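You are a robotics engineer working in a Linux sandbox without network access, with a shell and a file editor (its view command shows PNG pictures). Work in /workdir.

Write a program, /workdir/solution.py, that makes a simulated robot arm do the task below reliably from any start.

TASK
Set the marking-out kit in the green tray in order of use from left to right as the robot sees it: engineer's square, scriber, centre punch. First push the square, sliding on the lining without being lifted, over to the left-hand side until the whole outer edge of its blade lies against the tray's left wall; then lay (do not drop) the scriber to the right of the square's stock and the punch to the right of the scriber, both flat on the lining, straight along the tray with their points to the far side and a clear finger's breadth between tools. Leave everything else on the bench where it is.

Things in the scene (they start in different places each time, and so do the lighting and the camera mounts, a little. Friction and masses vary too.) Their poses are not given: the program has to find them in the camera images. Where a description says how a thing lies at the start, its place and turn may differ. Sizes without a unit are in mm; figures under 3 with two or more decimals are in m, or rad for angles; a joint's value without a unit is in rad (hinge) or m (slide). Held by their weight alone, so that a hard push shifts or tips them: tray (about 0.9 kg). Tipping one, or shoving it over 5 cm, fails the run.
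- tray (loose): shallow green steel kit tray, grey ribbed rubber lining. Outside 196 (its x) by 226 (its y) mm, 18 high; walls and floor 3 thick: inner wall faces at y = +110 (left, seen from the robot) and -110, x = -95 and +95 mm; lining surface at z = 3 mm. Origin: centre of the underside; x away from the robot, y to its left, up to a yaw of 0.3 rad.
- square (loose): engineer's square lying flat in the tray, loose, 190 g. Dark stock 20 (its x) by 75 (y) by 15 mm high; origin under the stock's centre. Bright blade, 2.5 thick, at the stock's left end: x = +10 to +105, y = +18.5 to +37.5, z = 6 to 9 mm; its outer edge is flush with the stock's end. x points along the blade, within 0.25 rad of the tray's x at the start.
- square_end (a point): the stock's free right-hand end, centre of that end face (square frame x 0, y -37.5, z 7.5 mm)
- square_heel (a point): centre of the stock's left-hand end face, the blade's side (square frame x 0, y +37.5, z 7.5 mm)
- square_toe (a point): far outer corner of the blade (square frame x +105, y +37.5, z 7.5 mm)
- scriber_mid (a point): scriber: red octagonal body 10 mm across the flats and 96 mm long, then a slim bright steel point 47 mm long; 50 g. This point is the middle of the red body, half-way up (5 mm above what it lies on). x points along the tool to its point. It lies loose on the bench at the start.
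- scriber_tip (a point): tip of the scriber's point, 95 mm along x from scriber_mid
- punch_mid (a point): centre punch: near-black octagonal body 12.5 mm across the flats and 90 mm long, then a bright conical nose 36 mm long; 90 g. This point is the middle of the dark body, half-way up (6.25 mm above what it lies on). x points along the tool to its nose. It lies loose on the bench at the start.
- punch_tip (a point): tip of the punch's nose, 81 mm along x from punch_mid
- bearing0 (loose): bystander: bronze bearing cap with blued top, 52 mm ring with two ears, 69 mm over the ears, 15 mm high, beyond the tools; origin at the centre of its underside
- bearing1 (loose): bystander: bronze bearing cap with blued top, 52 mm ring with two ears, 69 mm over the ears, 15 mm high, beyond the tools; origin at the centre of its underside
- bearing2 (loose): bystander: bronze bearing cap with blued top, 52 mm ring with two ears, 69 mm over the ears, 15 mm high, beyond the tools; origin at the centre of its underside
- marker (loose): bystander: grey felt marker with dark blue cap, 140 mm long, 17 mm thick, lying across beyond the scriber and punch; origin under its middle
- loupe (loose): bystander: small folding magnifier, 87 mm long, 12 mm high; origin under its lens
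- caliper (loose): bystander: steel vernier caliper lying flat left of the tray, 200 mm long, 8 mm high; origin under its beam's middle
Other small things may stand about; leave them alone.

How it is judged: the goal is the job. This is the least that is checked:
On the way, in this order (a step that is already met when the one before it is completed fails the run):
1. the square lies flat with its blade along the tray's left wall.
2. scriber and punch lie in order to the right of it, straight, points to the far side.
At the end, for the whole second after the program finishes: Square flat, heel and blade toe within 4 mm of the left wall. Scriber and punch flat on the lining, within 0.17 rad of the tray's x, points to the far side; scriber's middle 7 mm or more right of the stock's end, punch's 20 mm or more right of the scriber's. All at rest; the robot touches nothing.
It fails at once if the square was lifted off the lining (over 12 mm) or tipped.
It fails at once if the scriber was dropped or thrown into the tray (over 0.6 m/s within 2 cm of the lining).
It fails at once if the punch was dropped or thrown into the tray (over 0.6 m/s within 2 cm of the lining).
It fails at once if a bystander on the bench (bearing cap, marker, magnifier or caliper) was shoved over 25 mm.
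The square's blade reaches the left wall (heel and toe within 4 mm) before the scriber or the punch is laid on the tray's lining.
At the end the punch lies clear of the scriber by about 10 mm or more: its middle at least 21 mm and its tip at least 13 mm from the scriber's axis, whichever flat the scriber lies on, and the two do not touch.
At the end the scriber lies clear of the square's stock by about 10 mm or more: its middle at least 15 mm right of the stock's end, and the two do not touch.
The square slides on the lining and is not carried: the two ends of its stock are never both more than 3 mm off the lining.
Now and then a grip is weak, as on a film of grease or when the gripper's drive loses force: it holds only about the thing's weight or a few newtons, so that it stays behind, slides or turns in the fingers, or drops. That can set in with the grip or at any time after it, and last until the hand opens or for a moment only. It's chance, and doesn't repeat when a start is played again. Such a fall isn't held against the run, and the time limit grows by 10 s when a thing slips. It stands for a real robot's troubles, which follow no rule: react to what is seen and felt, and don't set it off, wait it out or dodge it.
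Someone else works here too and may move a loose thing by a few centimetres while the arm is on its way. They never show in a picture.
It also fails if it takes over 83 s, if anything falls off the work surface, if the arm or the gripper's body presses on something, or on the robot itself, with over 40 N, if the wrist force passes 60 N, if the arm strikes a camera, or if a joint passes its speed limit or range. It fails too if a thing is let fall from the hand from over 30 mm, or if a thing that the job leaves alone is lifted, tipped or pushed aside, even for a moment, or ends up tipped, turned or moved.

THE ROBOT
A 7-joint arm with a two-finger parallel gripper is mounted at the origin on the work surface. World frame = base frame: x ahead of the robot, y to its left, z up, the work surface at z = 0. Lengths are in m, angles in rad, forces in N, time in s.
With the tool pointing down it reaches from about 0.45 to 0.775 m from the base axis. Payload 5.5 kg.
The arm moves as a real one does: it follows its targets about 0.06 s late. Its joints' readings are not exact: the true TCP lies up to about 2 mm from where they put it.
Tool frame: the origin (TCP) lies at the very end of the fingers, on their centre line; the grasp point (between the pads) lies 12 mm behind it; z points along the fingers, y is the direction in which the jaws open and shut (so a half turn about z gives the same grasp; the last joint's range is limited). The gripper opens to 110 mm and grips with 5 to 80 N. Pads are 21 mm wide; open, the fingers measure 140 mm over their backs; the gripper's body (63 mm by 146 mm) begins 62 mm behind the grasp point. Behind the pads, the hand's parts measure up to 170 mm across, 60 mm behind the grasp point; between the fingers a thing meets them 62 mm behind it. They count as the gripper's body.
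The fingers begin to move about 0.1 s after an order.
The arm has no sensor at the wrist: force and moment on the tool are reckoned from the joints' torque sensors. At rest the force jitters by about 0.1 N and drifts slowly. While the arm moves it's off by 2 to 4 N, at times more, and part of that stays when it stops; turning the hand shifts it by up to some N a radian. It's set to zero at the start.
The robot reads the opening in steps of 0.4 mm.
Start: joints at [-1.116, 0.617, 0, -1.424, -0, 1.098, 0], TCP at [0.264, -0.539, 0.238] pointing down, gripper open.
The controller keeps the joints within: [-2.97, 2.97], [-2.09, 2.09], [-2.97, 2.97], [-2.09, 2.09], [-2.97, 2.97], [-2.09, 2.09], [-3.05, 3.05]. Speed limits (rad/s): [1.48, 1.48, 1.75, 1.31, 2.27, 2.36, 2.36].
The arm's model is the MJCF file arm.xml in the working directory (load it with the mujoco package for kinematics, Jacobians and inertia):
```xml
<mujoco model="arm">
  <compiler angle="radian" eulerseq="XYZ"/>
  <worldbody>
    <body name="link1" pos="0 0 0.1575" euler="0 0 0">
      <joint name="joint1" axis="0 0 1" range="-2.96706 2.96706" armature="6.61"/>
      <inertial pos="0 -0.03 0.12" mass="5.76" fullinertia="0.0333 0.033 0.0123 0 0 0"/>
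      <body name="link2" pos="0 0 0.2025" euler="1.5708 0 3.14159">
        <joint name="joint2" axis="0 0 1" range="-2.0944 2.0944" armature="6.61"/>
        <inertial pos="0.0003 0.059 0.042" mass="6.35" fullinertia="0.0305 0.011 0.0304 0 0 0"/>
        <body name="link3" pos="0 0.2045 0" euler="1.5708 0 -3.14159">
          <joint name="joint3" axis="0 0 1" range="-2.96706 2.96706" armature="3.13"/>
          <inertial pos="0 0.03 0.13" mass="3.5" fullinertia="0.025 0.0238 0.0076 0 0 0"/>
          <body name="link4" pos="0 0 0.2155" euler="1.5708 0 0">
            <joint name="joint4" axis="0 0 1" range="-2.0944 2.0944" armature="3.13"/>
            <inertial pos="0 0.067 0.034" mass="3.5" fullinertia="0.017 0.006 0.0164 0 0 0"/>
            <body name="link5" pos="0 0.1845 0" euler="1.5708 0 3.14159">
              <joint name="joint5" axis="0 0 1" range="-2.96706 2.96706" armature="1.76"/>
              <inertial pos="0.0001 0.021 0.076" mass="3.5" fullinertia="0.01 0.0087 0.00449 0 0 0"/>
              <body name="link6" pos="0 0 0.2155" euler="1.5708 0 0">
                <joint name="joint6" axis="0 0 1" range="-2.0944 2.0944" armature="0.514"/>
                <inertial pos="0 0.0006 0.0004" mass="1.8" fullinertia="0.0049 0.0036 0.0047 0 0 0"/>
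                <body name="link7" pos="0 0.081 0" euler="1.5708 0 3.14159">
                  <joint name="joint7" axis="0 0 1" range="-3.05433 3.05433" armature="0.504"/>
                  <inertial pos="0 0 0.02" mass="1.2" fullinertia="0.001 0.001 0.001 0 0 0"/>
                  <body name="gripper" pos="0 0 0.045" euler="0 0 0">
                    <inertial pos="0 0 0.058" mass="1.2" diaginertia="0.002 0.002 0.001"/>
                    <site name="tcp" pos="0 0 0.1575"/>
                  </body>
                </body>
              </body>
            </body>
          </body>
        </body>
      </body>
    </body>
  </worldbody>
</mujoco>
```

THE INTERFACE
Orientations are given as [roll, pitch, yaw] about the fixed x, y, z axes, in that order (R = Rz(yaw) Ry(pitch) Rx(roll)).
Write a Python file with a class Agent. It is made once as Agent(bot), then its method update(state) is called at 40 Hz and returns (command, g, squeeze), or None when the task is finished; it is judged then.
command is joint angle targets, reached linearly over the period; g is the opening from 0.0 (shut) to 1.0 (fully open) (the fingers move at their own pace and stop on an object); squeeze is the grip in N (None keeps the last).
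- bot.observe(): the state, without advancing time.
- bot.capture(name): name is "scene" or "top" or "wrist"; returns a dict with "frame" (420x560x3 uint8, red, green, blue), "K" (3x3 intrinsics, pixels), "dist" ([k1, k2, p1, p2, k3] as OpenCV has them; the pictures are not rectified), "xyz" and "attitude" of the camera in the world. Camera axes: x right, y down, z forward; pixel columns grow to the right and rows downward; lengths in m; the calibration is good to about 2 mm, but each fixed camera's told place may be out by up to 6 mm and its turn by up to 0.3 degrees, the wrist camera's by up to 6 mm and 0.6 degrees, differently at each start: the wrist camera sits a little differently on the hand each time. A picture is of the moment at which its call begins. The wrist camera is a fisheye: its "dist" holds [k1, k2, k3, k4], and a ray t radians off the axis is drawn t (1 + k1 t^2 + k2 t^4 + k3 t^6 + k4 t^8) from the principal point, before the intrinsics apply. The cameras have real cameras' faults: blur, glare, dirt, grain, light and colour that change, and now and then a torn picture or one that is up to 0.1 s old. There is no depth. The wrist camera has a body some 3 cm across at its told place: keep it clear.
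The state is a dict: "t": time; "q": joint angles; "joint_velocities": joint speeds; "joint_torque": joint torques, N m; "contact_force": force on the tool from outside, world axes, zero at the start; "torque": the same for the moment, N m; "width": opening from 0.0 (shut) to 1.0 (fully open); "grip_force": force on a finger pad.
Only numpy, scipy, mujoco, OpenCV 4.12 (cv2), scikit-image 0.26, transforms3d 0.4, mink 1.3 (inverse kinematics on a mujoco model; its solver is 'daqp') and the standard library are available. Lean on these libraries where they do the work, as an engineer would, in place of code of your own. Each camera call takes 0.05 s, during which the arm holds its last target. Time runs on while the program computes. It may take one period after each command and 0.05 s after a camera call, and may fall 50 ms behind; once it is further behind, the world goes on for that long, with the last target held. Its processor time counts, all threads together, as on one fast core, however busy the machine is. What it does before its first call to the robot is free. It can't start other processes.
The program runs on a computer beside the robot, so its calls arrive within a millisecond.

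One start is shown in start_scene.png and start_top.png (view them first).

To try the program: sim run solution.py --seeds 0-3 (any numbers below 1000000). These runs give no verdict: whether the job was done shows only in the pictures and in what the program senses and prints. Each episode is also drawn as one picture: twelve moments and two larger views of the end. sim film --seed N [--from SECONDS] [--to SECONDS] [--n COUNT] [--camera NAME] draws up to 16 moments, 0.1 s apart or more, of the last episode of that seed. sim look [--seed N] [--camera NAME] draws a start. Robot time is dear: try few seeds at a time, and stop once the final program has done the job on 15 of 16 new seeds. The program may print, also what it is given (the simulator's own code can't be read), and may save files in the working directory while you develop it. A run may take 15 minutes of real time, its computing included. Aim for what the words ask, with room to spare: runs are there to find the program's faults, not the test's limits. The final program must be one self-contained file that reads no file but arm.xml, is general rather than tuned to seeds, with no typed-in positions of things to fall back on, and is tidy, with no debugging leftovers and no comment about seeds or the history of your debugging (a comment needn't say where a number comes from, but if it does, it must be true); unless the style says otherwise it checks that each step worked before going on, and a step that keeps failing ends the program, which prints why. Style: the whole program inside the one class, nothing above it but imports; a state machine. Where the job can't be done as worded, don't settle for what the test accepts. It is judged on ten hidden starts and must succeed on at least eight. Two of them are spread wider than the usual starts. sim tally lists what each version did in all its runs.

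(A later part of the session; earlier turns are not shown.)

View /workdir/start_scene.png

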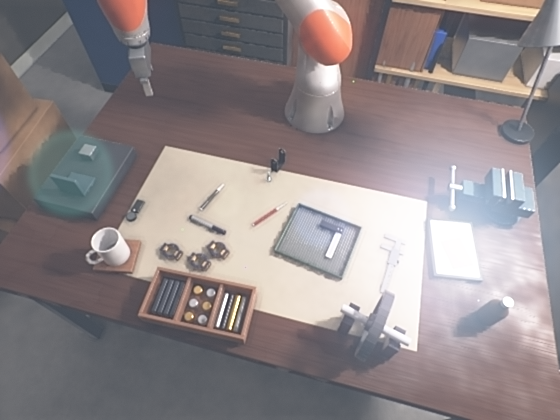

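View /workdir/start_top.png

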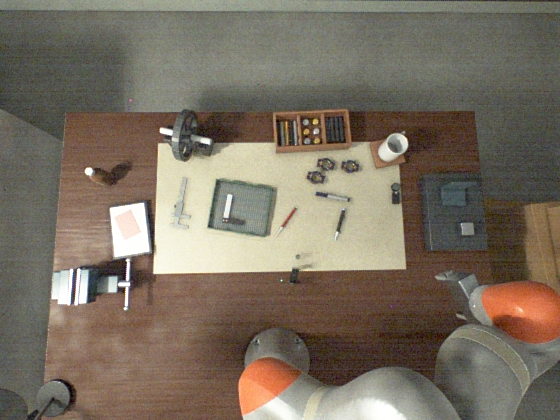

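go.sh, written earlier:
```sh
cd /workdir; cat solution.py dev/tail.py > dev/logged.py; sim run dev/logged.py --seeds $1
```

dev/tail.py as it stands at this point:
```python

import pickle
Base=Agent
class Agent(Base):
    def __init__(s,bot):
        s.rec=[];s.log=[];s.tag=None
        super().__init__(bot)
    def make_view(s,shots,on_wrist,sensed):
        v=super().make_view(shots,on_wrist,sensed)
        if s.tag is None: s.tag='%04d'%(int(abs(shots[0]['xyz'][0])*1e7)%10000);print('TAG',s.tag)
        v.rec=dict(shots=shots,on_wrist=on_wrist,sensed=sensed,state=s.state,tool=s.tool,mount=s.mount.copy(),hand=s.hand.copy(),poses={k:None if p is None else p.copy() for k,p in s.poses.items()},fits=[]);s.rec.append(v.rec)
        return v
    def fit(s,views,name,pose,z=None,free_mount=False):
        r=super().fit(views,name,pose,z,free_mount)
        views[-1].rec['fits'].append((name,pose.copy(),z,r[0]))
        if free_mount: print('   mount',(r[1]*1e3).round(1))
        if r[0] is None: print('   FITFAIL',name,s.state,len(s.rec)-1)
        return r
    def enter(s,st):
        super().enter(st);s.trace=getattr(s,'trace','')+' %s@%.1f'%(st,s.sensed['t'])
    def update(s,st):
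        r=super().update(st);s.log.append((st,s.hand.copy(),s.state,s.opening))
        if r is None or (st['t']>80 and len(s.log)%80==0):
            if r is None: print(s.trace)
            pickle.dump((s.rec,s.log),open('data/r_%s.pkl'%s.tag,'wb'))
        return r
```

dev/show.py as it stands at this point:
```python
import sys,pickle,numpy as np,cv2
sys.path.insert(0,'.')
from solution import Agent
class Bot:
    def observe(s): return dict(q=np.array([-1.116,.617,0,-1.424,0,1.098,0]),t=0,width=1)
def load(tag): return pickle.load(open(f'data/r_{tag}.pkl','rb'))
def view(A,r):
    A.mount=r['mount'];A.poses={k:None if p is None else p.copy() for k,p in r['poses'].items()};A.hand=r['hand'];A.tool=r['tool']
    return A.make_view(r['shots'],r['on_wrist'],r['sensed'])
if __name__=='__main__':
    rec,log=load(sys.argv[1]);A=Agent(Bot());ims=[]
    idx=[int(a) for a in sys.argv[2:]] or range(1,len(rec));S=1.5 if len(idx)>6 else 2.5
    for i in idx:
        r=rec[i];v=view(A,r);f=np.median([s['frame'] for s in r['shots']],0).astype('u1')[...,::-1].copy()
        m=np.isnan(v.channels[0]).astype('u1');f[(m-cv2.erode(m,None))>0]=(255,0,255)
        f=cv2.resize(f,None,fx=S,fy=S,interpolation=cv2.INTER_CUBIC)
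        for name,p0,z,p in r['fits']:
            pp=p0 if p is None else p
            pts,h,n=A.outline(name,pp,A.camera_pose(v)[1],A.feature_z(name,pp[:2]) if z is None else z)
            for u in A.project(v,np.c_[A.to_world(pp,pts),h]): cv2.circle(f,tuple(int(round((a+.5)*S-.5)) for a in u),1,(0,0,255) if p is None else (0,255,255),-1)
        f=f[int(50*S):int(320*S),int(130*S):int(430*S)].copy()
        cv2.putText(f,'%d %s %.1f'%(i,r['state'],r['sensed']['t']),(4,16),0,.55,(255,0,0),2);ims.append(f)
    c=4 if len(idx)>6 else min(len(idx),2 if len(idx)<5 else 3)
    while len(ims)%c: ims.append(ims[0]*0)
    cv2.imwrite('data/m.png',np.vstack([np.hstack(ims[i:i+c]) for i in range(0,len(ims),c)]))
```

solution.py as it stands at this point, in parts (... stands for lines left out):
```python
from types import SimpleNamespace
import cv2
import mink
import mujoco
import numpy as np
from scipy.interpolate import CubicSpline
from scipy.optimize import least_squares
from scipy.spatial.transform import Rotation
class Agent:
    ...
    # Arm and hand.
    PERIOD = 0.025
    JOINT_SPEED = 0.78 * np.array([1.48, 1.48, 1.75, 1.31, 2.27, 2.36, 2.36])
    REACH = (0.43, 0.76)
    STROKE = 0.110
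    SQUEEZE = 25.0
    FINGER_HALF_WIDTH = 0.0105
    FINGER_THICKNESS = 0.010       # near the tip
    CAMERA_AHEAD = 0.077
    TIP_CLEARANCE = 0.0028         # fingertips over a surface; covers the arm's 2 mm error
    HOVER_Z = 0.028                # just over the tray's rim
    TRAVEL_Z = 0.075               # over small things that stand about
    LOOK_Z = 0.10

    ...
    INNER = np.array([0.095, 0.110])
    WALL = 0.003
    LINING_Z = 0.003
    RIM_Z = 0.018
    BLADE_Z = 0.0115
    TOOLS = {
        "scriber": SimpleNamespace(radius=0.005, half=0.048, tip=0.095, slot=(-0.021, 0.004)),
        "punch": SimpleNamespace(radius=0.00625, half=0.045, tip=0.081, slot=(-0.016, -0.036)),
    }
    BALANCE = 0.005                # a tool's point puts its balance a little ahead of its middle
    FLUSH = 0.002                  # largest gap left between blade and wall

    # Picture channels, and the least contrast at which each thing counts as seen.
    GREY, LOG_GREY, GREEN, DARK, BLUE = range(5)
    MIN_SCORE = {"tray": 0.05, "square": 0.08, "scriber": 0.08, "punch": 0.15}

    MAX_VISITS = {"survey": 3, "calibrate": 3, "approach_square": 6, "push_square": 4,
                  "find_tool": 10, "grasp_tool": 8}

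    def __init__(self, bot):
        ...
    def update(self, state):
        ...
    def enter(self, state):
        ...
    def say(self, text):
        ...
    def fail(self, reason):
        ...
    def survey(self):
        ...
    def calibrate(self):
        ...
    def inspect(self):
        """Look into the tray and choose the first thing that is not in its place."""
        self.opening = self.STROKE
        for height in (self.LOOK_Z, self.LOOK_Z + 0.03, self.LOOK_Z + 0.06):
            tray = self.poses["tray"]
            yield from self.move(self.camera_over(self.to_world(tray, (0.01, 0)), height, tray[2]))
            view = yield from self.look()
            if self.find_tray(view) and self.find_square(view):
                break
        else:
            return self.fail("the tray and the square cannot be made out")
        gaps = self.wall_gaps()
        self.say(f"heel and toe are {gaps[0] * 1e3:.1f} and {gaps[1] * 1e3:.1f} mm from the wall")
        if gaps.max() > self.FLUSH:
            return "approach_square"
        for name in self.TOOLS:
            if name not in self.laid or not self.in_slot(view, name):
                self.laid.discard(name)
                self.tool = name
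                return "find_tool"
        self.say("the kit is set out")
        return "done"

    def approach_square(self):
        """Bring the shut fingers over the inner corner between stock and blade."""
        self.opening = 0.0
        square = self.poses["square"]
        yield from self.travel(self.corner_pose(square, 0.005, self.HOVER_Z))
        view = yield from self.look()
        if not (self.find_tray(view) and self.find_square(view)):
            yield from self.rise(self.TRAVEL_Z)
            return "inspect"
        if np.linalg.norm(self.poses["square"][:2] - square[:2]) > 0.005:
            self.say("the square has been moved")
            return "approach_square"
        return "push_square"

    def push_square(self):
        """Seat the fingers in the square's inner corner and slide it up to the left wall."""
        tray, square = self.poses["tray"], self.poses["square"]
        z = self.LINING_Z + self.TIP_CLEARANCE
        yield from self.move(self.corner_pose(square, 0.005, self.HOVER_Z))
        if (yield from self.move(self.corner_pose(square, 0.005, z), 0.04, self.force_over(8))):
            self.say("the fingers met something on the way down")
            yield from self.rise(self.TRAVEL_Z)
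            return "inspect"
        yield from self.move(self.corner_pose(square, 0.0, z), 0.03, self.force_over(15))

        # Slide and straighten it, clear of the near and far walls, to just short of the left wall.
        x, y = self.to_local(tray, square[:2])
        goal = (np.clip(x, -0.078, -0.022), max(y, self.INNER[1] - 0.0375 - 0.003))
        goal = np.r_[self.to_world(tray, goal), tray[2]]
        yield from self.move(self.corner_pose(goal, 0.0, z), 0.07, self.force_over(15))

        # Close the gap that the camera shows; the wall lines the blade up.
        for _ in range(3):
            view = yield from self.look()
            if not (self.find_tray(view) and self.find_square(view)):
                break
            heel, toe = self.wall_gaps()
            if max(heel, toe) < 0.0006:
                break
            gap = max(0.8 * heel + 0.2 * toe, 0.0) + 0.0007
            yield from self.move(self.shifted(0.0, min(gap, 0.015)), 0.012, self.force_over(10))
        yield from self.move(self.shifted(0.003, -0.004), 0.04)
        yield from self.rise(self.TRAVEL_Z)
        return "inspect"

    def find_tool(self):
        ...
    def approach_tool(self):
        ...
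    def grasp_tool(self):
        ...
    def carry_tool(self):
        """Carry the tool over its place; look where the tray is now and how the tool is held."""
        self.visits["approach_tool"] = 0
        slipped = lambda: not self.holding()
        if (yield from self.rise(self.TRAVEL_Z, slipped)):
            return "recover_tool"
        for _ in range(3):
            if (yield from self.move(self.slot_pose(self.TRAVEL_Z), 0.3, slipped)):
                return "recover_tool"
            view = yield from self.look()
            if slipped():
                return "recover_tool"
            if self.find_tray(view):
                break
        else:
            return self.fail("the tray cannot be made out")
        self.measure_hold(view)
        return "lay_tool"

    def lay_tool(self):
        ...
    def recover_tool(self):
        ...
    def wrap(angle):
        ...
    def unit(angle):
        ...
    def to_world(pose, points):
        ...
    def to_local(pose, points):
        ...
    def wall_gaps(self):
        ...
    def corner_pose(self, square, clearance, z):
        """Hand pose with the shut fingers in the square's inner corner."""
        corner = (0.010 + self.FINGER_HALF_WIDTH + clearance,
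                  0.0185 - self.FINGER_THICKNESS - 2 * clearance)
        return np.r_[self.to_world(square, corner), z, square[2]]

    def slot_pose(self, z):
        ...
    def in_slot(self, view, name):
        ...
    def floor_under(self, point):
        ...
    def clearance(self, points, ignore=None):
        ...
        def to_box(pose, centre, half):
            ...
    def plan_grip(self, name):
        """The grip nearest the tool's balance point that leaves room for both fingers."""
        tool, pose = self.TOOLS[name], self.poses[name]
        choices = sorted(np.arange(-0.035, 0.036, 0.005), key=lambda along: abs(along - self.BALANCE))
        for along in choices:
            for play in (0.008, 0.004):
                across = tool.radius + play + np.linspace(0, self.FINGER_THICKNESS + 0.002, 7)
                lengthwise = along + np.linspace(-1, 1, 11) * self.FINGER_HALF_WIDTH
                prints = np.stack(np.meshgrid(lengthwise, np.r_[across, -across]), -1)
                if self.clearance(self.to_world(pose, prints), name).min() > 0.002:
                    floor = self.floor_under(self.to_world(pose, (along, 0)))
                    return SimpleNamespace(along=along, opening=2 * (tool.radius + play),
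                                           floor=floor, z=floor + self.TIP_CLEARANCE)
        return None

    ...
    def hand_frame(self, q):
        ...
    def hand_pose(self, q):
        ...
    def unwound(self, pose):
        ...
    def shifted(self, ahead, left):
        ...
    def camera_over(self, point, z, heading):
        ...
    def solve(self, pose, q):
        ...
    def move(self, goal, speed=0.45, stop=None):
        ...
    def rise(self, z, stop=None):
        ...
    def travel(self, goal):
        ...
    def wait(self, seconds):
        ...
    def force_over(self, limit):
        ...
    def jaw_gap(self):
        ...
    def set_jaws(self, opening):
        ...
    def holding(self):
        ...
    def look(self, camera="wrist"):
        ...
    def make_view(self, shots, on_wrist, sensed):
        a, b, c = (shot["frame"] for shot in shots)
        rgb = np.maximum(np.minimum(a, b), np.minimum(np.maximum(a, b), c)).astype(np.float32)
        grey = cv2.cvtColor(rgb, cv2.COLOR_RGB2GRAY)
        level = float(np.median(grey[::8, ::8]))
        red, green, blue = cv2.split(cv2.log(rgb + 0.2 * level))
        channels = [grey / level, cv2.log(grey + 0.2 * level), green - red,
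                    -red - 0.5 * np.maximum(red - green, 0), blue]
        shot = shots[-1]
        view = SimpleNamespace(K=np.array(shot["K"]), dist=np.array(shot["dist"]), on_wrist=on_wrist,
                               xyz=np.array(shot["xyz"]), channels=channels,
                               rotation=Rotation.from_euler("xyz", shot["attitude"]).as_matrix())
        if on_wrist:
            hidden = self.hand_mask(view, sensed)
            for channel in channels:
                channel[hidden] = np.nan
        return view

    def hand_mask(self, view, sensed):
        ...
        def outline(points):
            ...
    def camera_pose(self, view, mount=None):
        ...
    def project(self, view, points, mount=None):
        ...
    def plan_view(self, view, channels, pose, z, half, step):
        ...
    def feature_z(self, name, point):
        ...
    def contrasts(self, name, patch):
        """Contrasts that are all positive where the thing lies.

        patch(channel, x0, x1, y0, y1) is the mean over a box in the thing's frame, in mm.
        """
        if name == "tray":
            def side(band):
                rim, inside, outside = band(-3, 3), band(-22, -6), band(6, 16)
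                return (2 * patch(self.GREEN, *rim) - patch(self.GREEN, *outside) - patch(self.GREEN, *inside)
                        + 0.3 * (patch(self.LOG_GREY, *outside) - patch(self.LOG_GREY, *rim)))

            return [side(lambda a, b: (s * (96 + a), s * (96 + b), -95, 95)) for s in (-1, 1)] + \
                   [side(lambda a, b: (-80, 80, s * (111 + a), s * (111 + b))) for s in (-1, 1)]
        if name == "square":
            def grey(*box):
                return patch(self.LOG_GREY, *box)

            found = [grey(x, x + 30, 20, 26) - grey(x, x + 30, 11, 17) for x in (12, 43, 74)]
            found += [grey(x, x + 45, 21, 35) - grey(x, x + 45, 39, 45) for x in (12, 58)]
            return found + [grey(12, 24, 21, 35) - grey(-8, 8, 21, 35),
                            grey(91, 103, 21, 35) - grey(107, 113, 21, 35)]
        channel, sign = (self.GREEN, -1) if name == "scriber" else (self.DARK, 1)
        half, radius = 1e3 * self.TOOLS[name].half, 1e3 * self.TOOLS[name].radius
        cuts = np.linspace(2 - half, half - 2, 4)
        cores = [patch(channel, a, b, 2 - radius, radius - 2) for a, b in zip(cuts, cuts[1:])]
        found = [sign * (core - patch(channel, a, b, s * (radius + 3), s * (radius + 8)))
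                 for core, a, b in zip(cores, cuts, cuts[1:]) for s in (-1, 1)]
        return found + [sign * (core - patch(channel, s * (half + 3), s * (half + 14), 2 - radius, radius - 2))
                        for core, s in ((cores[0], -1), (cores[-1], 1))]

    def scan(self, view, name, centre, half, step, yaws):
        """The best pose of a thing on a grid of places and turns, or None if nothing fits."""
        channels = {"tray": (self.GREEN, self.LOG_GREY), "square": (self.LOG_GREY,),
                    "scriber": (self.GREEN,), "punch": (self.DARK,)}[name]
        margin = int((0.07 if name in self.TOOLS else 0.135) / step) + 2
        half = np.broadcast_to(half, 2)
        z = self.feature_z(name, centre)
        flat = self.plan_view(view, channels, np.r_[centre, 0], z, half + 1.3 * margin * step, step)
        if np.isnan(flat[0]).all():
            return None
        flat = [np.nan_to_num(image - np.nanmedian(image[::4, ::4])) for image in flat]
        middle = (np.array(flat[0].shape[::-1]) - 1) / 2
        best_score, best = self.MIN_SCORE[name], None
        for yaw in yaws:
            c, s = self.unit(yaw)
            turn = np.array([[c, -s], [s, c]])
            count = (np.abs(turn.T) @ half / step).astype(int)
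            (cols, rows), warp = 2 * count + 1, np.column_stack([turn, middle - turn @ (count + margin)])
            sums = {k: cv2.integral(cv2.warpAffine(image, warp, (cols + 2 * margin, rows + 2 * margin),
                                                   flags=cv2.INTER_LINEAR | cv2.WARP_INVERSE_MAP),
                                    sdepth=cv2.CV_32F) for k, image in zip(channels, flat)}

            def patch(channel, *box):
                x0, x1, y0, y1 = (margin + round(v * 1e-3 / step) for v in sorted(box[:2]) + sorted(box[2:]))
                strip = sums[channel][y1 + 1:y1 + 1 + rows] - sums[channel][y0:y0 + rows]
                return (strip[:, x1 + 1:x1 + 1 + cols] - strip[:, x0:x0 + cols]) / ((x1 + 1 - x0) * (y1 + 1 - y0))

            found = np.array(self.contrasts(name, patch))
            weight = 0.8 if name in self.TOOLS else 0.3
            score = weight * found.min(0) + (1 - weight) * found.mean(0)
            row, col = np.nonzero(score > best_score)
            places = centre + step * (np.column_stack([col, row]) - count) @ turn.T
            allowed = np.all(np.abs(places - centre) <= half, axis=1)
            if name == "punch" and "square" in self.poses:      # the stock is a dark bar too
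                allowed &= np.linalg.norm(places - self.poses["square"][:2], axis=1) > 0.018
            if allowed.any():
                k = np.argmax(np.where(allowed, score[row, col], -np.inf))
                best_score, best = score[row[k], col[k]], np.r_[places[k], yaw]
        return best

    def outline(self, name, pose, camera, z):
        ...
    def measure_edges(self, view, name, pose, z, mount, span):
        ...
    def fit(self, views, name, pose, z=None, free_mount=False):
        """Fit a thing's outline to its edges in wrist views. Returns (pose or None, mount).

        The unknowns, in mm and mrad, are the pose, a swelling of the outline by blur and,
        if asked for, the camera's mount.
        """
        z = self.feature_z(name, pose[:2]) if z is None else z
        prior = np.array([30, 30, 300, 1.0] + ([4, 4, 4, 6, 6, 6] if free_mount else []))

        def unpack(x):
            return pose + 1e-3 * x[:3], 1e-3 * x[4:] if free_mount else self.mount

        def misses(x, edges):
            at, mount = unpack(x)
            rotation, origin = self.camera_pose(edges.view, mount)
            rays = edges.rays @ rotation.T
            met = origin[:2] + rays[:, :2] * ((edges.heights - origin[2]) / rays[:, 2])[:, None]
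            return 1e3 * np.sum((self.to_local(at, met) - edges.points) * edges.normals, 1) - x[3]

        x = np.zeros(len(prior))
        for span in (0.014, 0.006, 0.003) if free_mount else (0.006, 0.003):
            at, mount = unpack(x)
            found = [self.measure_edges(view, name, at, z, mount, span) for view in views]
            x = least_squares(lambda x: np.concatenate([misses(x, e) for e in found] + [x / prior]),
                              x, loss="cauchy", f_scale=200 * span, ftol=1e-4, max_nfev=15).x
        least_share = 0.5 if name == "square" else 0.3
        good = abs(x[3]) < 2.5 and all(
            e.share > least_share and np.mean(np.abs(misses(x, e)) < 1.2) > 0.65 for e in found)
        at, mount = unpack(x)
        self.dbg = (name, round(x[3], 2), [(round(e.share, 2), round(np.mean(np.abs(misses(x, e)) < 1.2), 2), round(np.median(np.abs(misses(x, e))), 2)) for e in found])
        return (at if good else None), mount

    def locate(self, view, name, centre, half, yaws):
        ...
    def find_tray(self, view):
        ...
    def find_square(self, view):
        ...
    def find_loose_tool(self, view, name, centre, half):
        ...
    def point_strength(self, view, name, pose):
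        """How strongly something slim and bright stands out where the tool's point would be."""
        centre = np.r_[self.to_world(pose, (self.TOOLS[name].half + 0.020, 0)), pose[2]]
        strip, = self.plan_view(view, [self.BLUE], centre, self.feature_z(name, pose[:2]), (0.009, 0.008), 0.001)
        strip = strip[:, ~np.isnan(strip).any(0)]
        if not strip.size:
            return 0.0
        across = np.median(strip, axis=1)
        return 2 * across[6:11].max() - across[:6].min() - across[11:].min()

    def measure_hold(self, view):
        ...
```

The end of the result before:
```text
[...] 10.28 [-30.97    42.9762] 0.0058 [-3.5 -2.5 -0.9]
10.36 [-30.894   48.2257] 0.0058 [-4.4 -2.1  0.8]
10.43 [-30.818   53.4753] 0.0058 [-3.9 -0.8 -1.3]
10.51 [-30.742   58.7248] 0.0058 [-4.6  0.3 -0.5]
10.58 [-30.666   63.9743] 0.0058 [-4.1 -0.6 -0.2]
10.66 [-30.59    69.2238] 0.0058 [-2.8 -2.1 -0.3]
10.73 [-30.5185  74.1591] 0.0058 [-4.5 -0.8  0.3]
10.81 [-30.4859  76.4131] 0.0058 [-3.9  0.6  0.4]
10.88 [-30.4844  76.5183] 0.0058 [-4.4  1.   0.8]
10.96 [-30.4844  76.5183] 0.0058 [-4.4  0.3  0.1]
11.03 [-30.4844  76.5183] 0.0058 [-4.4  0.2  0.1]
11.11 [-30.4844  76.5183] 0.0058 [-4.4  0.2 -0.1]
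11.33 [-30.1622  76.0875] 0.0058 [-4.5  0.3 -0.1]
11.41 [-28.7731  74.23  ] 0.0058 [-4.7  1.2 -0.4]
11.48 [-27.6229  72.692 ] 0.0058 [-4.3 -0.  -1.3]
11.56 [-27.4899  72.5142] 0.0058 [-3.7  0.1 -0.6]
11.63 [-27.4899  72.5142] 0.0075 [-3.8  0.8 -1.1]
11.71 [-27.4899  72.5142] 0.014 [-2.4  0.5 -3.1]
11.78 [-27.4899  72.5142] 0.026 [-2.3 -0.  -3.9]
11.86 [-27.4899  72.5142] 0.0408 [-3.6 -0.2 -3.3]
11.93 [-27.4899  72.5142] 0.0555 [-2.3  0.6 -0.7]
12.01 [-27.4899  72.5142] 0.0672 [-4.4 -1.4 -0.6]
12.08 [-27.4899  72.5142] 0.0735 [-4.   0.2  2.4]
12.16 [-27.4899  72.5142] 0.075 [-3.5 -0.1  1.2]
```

```bash
cd /workdir; python - <<'E'
s=open('solution.py').read()
def rep(a,b):
    global s
    assert a in s,a
    s=s.replace(a,b)
rep("FINGER_THICKNESS = 0.010       # near the tip","FINGER_THICKNESS = 0.014")
rep("GREY, LOG_GREY, GREEN, DARK, BLUE = range(5)","GREY, GREEN, LOG_GREY, LOG_GREEN, DARK, LOG_BLUE = range(6)")
rep('''        channels = [grey / level, cv2.log(grey + 0.2 * level), green - red,
                    -red - 0.5 * np.maximum(red - green, 0), blue]
''','''        balance = float(np.median((rgb[..., 1] / (rgb[..., 0] + 1))[100:260:4, 180:380:4]))
        channels = [grey / level, (rgb[..., 1] - balance * rgb[..., 0]) / level,
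                    cv2.log(grey + 0.2 * level), green - red,
                    -red - 0.5 * np.maximum(red - green, 0), blue]
''')
rep('''                return (2 * patch(self.GREEN, *rim) - patch(self.GREEN, *outside) - patch(self.GREEN, *inside)
''','''                return (2 * patch(self.LOG_GREEN, *rim) - patch(self.LOG_GREEN, *outside)
                        - patch(self.LOG_GREEN, *inside)
''')
rep('''(self.GREEN, -1) if name''','''(self.LOG_GREEN, -1) if name''')
rep('''{"tray": (self.GREEN, self.LOG_GREY)''','''{"tray": (self.LOG_GREEN, self.LOG_GREY)''')
rep('''"scriber": (self.GREEN,),''','''"scriber": (self.LOG_GREEN,),''')
rep("[self.BLUE]","[self.LOG_BLUE]")
rep('''        prior = np.array([30, 30, 300, 1.0] + (''','''        swelling = 1.0 if name in self.TOOLS else 0.1
        prior = np.array([30, 30, 300, swelling] + (''')
rep('''            return 1e3 * np.sum((self.to_local(at, met) - edges.points) * edges.normals, 1) - x[3]
''','''            miss = 1e3 * np.sum((self.to_local(at, met) - edges.points) * edges.normals, 1) - x[3]
            return miss * rays[:, 2] ** 2 / np.sum(rays ** 2, 1)    # slanting rays are less sure
''')
rep('''        corner = (0.010 + self.FINGER_HALF_WIDTH + clearance,
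                  0.0185 - self.FINGER_THICKNESS - 2 * clearance)''','''        corner = (0.010 + self.FINGER_HALF_WIDTH + clearance, 0.0185 - self.FINGER_THICKNESS - clearance)''')
s=s.replace("corner_pose(square, 0.005,","corner_pose(square, 0.009,")
a=s.index("        for _ in range(3):\n            view = yield from self.look()\n            if not (self.find_tray(view) and self.find_square(view)):\n                break");b=s.index("        yield from self.move(self.shifted(0.003")
s=s[:a]+'''        view = yield from self.look()
        gap = 0.003
        if self.find_tray(view) and self.find_square(view):
            gap = np.clip(self.wall_gaps() @ (0.8, 0.2), 0.0, 0.015)
        yield from self.move(self.shifted(0.0, gap + 0.001), 0.008, self.force_over(10))
'''+s[b:]
rep("self.FINGER_THICKNESS + 0.002, 7)","self.FINGER_THICKNESS + 0.001, 7)")
open('solution.py','w').write(s)
E
bash dev/go.sh 0
```

```text
seed 0: stopped at 81.39 s: the program stopped with an error, or used up its computing time (81.39 s, 0.32 s of it while the program computed)
  peaks (forces smoothed over 0.04 s; joint_speed as a share of its limit): {'wrist_N': 11.51, 'joint_speed': 0.78}
  printed:
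    Traceback (most recent call last):
      File "/workdir/dev/logged.py", line 802, in update
        pickle.dump((s.rec,s.log),open('data/r_%s.pkl'%s.tag,'wb'))
        ~~~~~~~~~~~^^^^^^^^^^^^^^^^^^^^^^^^^^^^^^^^^^^^^^^^^^^^^^^^
    OSError: [Errno 27] File too large
    TAG 9480
       mount [-0.7 -3.9  0.4  0.1  7.9  0.4]
      6.3 s  heel and toe are 88.5 and 76.6 mm from the wall
     14.5 s  heel and toe are 0.8 and 1.1 mm from the wall
       FITFAIL scriber carry_tool 11
     28.0 s  heel and toe are 0.9 and 1.1 mm from the wall
     28.0 s  the scriber is off its place by 0.2, -0.5 mm, -0.001 rad
       FITFAIL punch carry_tool 16
     42.0 s  heel and toe are 0.8 and 1.2 mm from the wall
     42.0 s  the scriber is off its place by 0.3, -0.4 mm, 0.001 rad
     42.0 s  the punch is off its place by -0.6, -9.4 mm, 3.127 rad
       FITFAIL punch carry_tool 21
     54.3 s  heel and toe are 0.8 and 1.2 mm from the wall
     54.3 s  the scriber is off its place by 0.4, -0.4 mm, -0.001 rad
     54.3 s  the punch is off its place by 2.0, -9.1 mm, -0.015 rad
       FITFAIL punch carry_tool 26
     65.4 s  heel and toe are 0.8 and 1.2 mm from the wall
     65.4 s  the scriber is off its place by 0.3, -0.4 mm, -0.002 rad
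     65.4 s  the punch is off its place by 1.9, -9.4 mm, -0.021 rad
     68.1 s  the punch lies differently now
       FITFAIL punch carry_tool 32
     80.9 s  heel and toe are 0.8 and 1.2 mm from the wall
     80.9 s  the scriber is off its place by 0.3, -0.4 mm, -0.001 rad
     80.9 s  the punch is off its place by 9.1, -9.6 mm, -0.011 rad
seed 0 drawn, picture: /workdir/pics/film_5_0.png
1 run
```

```bash
cd /workdir; python - <<'E'
s=open('dev/tail.py').read()
s=s.replace("v.rec=dict(shots=shots,","a,b,c=(x['frame'] for x in shots);med=np.maximum(np.minimum(a,b),np.minimum(np.maximum(a,b),c))\n        v.rec=dict(shot=dict(shots[-1],frame=med),")
s=s.replace("pickle.dump((s.rec,s.log),open('data/r_%s.pkl'%s.tag,'wb'))","""pickle.dump((len(s.rec),s.log),open('data/r_%s.pkl'%s.tag,'wb'))
            for i,x in enumerate(s.rec): pickle.dump(x,open('data/v_%s_%d.pkl'%(s.tag,i),'wb'))""")
open('dev/tail.py','w').write(s)
s=open('dev/show.py').read()
s=s.replace("def load(tag): return pickle.load(open(f'data/r_{tag}.pkl','rb'))","""def load(tag):
    n,log=pickle.load(open(f'data/r_{tag}.pkl','rb'));rec=[pickle.load(open(f'data/v_{tag}_{i}.pkl','rb')) for i in range(n)]
    for r in rec: r['shots']=[r['shot']]*3
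    return rec,log""")
open('dev/show.py','w').write(s)
E
rm data/r_*; sim film --seed 0 --from 30 --to 42 --n 12 --camera wrist
```

View /workdir/pics/film_5_0.png

```text
picture: /workdir/pics/part_0_0.png
```

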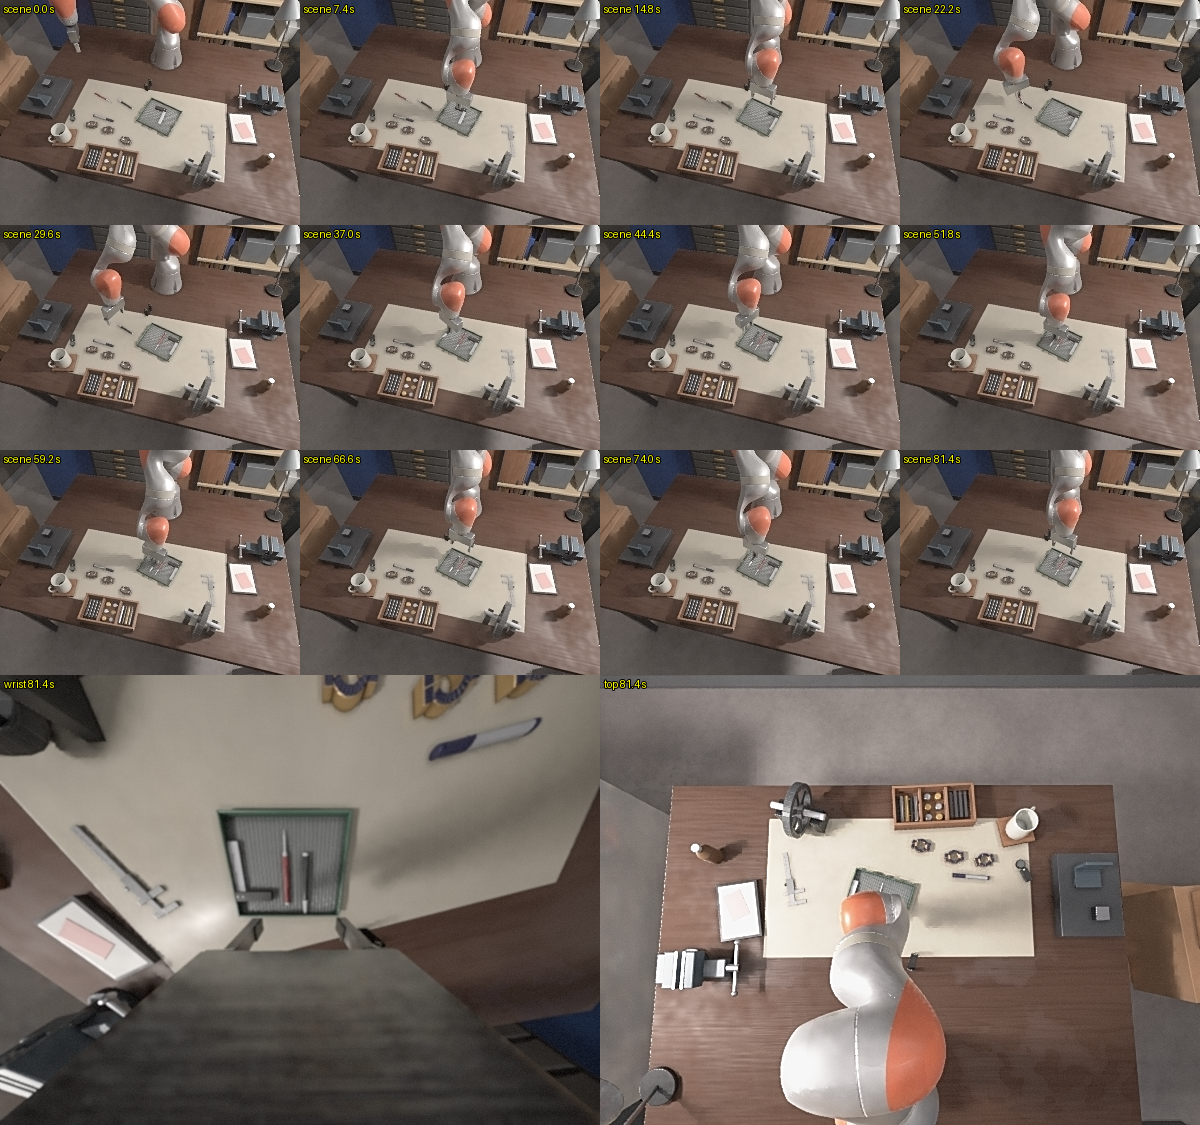

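```bash
cd /workdir; python - <<'E'
s=open('dev/tail.py').read()
s=s.replace("        super().enter(st);","        if STOP and s.state=='inspect' and s.tool=='punch': st='done'\n        super().enter(st);").replace("Base=Agent","Base=Agent\nSTOP=True")
open('dev/tail.py','w').write(s)
E
bash dev/go.sh 0-2
```

```text
seed 0: ran (29.06 s, 0.11 s of it while the program computed)
  peaks (forces smoothed over 0.04 s; joint_speed as a share of its limit): {'wrist_N': 8.32, 'joint_speed': 0.78}
  printed:
    TAG 9480
       mount [-0.7 -3.8  0.5  0.7  8.   0.4]
      6.2 s  heel and toe are 88.5 and 76.6 mm from the wall
     14.3 s  heel and toe are 0.9 and 1.2 mm from the wall
       FITFAIL scriber carry_tool 11
     27.8 s  heel and toe are 0.9 and 1.1 mm from the wall
     27.8 s  the scriber is off its place by 0.2, -0.4 mm, -0.003 rad
     calibrate@0.2 inspect@5.3 approach_square@6.2 push_square@8.1 inspect@13.0 find_tool@14.3 approach_tool@16.4 grasp_tool@17.7 carry_tool@20.6 lay_tool@23.5 inspect@26.5 done@27.8
seed 1: ran (28.95 s, 0.2 s of it while the program computed)
  peaks (forces smoothed over 0.04 s; joint_speed as a share of its limit): {'wrist_N': 9.16, 'joint_speed': 0.78}
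  printed:
    TAG 5531
       mount [ 6.  -2.6 -0.1  2.3  0.5  2.2]
      6.5 s  heel and toe are 98.9 and 103.8 mm from the wall
     14.8 s  heel and toe are 0.9 and 0.9 mm from the wall
       FITFAIL scriber carry_tool 11
     27.6 s  heel and toe are 1.0 and 0.8 mm from the wall
     27.6 s  the scriber is off its place by 0.8, -0.2 mm, -0.003 rad
     calibrate@0.2 inspect@5.7 approach_square@6.5 push_square@8.4 inspect@13.6 find_tool@14.8 approach_tool@16.5 grasp_tool@17.8 carry_tool@20.8 lay_tool@23.4 inspect@26.4 done@27.6
seed 2: ran (31.62 s, 0.17 s of it while the program computed)
  peaks (forces smoothed over 0.04 s; joint_speed as a share of its limit): {'wrist_N': 7.0, 'joint_speed': 0.78}; upsets: ['scriber was moved 19 mm at 16.3 s']
  printed:
    TAG 8199
       mount [ 0.7 -3.9 -1.9  1.6 -2.5 -1. ]
      7.3 s  heel and toe are 83.1 and 106.3 mm from the wall
     15.1 s  heel and toe are 0.7 and 0.4 mm from the wall
       FITFAIL scriber carry_tool 11
     30.2 s  heel and toe are 0.5 and 0.8 mm from the wall
     30.2 s  the scriber is off its place by 0.7, 1.1 mm, -0.010 rad
     calibrate@0.2 inspect@6.5 approach_square@7.3 push_square@9.2 inspect@14.0 find_tool@15.1 approach_tool@17.3 grasp_tool@19.9 carry_tool@22.9 lay_tool@26.2 inspect@29.0 done@30.2
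seed 0 drawn, picture: /workdir/pics/film_8_0.png
seed 1 drawn, picture: /workdir/pics/film_8_1.png
seed 2 drawn, picture: /workdir/pics/film_8_2.png
3 run
```

```bash
cd /workdir; python - <<'E'
s=open('dev/tail.py').read()
s=s.replace("and s.tool=='punch': st='done'","and getattr(s,'pl',0): st='done'\n        if st=='lay_tool' and s.tool=='punch': s.pl=1")
open('dev/tail.py','w').write(s)
E
python dev/show.py 8199
```

View /workdir/data/m.png

```bash
cd /workdir; bash dev/go.sh 0,3,10 || true
```

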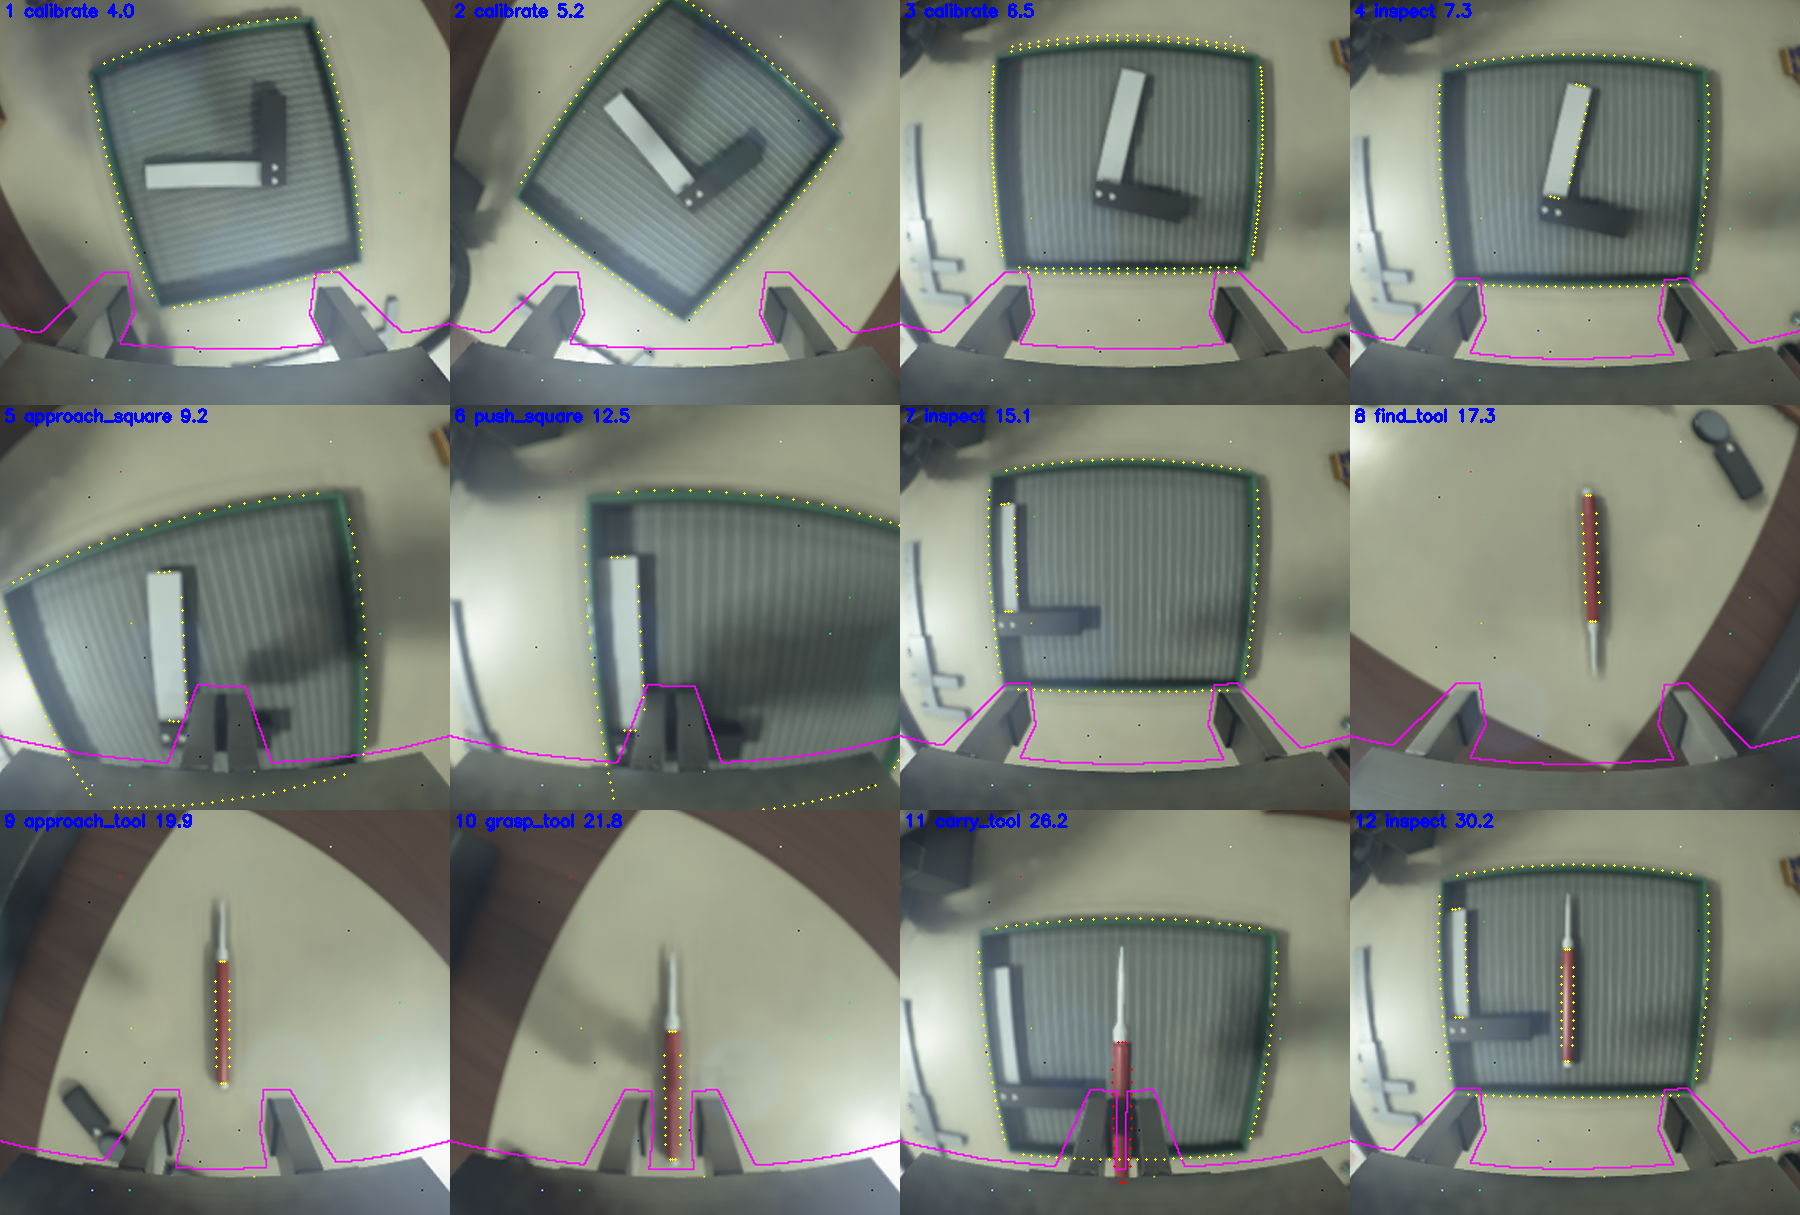

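```text
seed 0: ran (43.13 s, 0.23 s of it while the program computed)
  peaks (forces smoothed over 0.04 s; joint_speed as a share of its limit): {'wrist_N': 10.6, 'joint_speed': 0.78}
  printed:
    TAG 9480
       mount [-0.7 -3.9  0.4  0.1  7.9  0.4]
      6.2 s  heel and toe are 88.5 and 76.6 mm from the wall
     14.3 s  heel and toe are 0.9 and 1.2 mm from the wall
       FITFAIL scriber carry_tool 11
     27.8 s  heel and toe are 0.9 and 1.2 mm from the wall
     27.8 s  the scriber is off its place by 0.2, -0.5 mm, -0.001 rad
       FITFAIL punch carry_tool 16
     41.8 s  heel and toe are 0.8 and 1.2 mm from the wall
     41.8 s  the scriber is off its place by 0.3, -0.4 mm, -0.001 rad
     41.8 s  the punch is off its place by -1.4, -9.3 mm, -0.014 rad
     calibrate@0.2 inspect@5.4 approach_square@6.2 push_square@8.1 inspect@13.1 find_tool@14.3 approach_tool@16.4 grasp_tool@17.7 carry_tool@20.7 lay_tool@23.6 inspect@26.5 find_tool@27.8 approach_tool@29.7 grasp_tool@32.3 carry_tool@35.3 lay_tool@37.5 inspect@40.5 done@41.8
seed 3: ran (61.79 s, 0.12 s of it while the program computed)
  peaks (forces smoothed over 0.04 s; joint_speed as a share of its limit): {'wrist_N': 7.58, 'joint_speed': 0.78}; upsets: ['scriber was moved 25 mm at 0.9 s']
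  printed:
    TAG 9011
       mount [ 1.1 -0.4  2.1  1.7  4.5  0.6]
      6.1 s  heel and toe are 86.4 and 104.0 mm from the wall
     14.4 s  heel and toe are 0.8 and 0.8 mm from the wall
       FITFAIL scriber carry_tool 11
     28.7 s  heel and toe are 0.8 and 0.8 mm from the wall
     28.7 s  the scriber is off its place by 0.5, 0.1 mm, 0.000 rad
       FITFAIL punch find_tool 13
       FITFAIL punch find_tool 14
     37.1 s  the grip on the punch failed
       FITFAIL punch find_tool 18
       FITFAIL punch approach_tool 20
     42.7 s  the punch is not where it was
     46.0 s  the punch lies differently now
     48.6 s  the punch is not between the fingers
       FITFAIL punch find_tool 25
     53.0 s  the punch lies differently now
     54.3 s  the punch lies differently now
     55.9 s  the punch lies differently now
     59.4 s  the punch lies differently now
     60.5 s  giving up: there is no room for the fingers beside the punch
     calibrate@0.2 inspect@5.3 approach_square@6.1 push_square@8.0 inspect@13.1 find_tool@14.4 approach_tool@16.4 grasp_tool@18.9 carry_tool@21.9 lay_tool@24.6 inspect@27.4 find_tool@28.7 approach_tool@32.8 grasp_tool@34.6 find_tool@38.0 approach_tool@40.5 find_tool@42.7 approach_tool@44.2 approach_tool@46.0 grasp_tool@46.7 find_tool@49.2 approach_tool@51.6 approach_tool@53.0 approach_tool@54.3 approach_tool@55.9 approach_tool@59.4 grasp_tool@60.5 failed@60.5
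seed 10: ran (54.08 s, 0.2 s of it while the program computed)
  peaks (forces smoothed over 0.04 s; joint_speed as a share of its limit): {'wrist_N': 8.92, 'joint_speed': 0.78}
  printed:
    TAG 3208
       mount [ 6.1 -2.7 -4.  -0.1  0.7  1. ]
      6.5 s  heel and toe are 115.3 and 97.3 mm from the wall
     15.2 s  heel and toe are 1.0 and 1.0 mm from the wall
       FITFAIL scriber carry_tool 11
     28.6 s  heel and toe are 1.0 and 1.1 mm from the wall
     28.6 s  the scriber is off its place by 0.7, -0.2 mm, -0.000 rad
       FITFAIL punch approach_tool 14
     32.4 s  the punch is not where it was
       FITFAIL punch approach_tool 16
     34.9 s  the punch is not where it was
       FITFAIL punch approach_tool 18
     37.5 s  the punch is not where it was
       FITFAIL punch approach_tool 20
     40.0 s  the punch is not where it was
       FITFAIL punch approach_tool 22
     42.6 s  the punch is not where it was
       FITFAIL punch approach_tool 24
     45.1 s  the punch is not where it was
       FITFAIL punch approach_tool 26
     47.7 s  the punch is not where it was
       FITFAIL punch approach_tool 28
     50.2 s  the punch is not where it was
       FITFAIL punch approach_tool 30
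     52.8 s  the punch is not where it was
     52.8 s  giving up: the step find_tool keeps failing
     calibrate@0.2 inspect@5.7 approach_square@6.5 push_square@8.4 inspect@13.9 find_tool@15.2 approach_tool@17.1 grasp_tool@19.1 carry_tool@22.0 lay_tool@24.4 inspect@27.3 find_tool@28.6 approach_tool@30.6 find_tool@32.4 approach_tool@33.6 find_tool@34.9 approach_tool@36.2 find_tool@37.5 approach_tool@38.8 find_tool@40.0 approach_tool@41.3 find_tool@42.6 approach_tool@43.9 find_tool@45.1 approach_tool@46.4 find_tool@47.7 approach_tool@49.0 find_tool@50.2 approach_tool@51.5 find_tool@52.8
seed 0 drawn, picture: /workdir/pics/film_11_0.png
seed 3 drawn, picture: /workdir/pics/film_11_3.png
seed 10 drawn, picture: /workdir/pics/film_11_10.png
3 run
```

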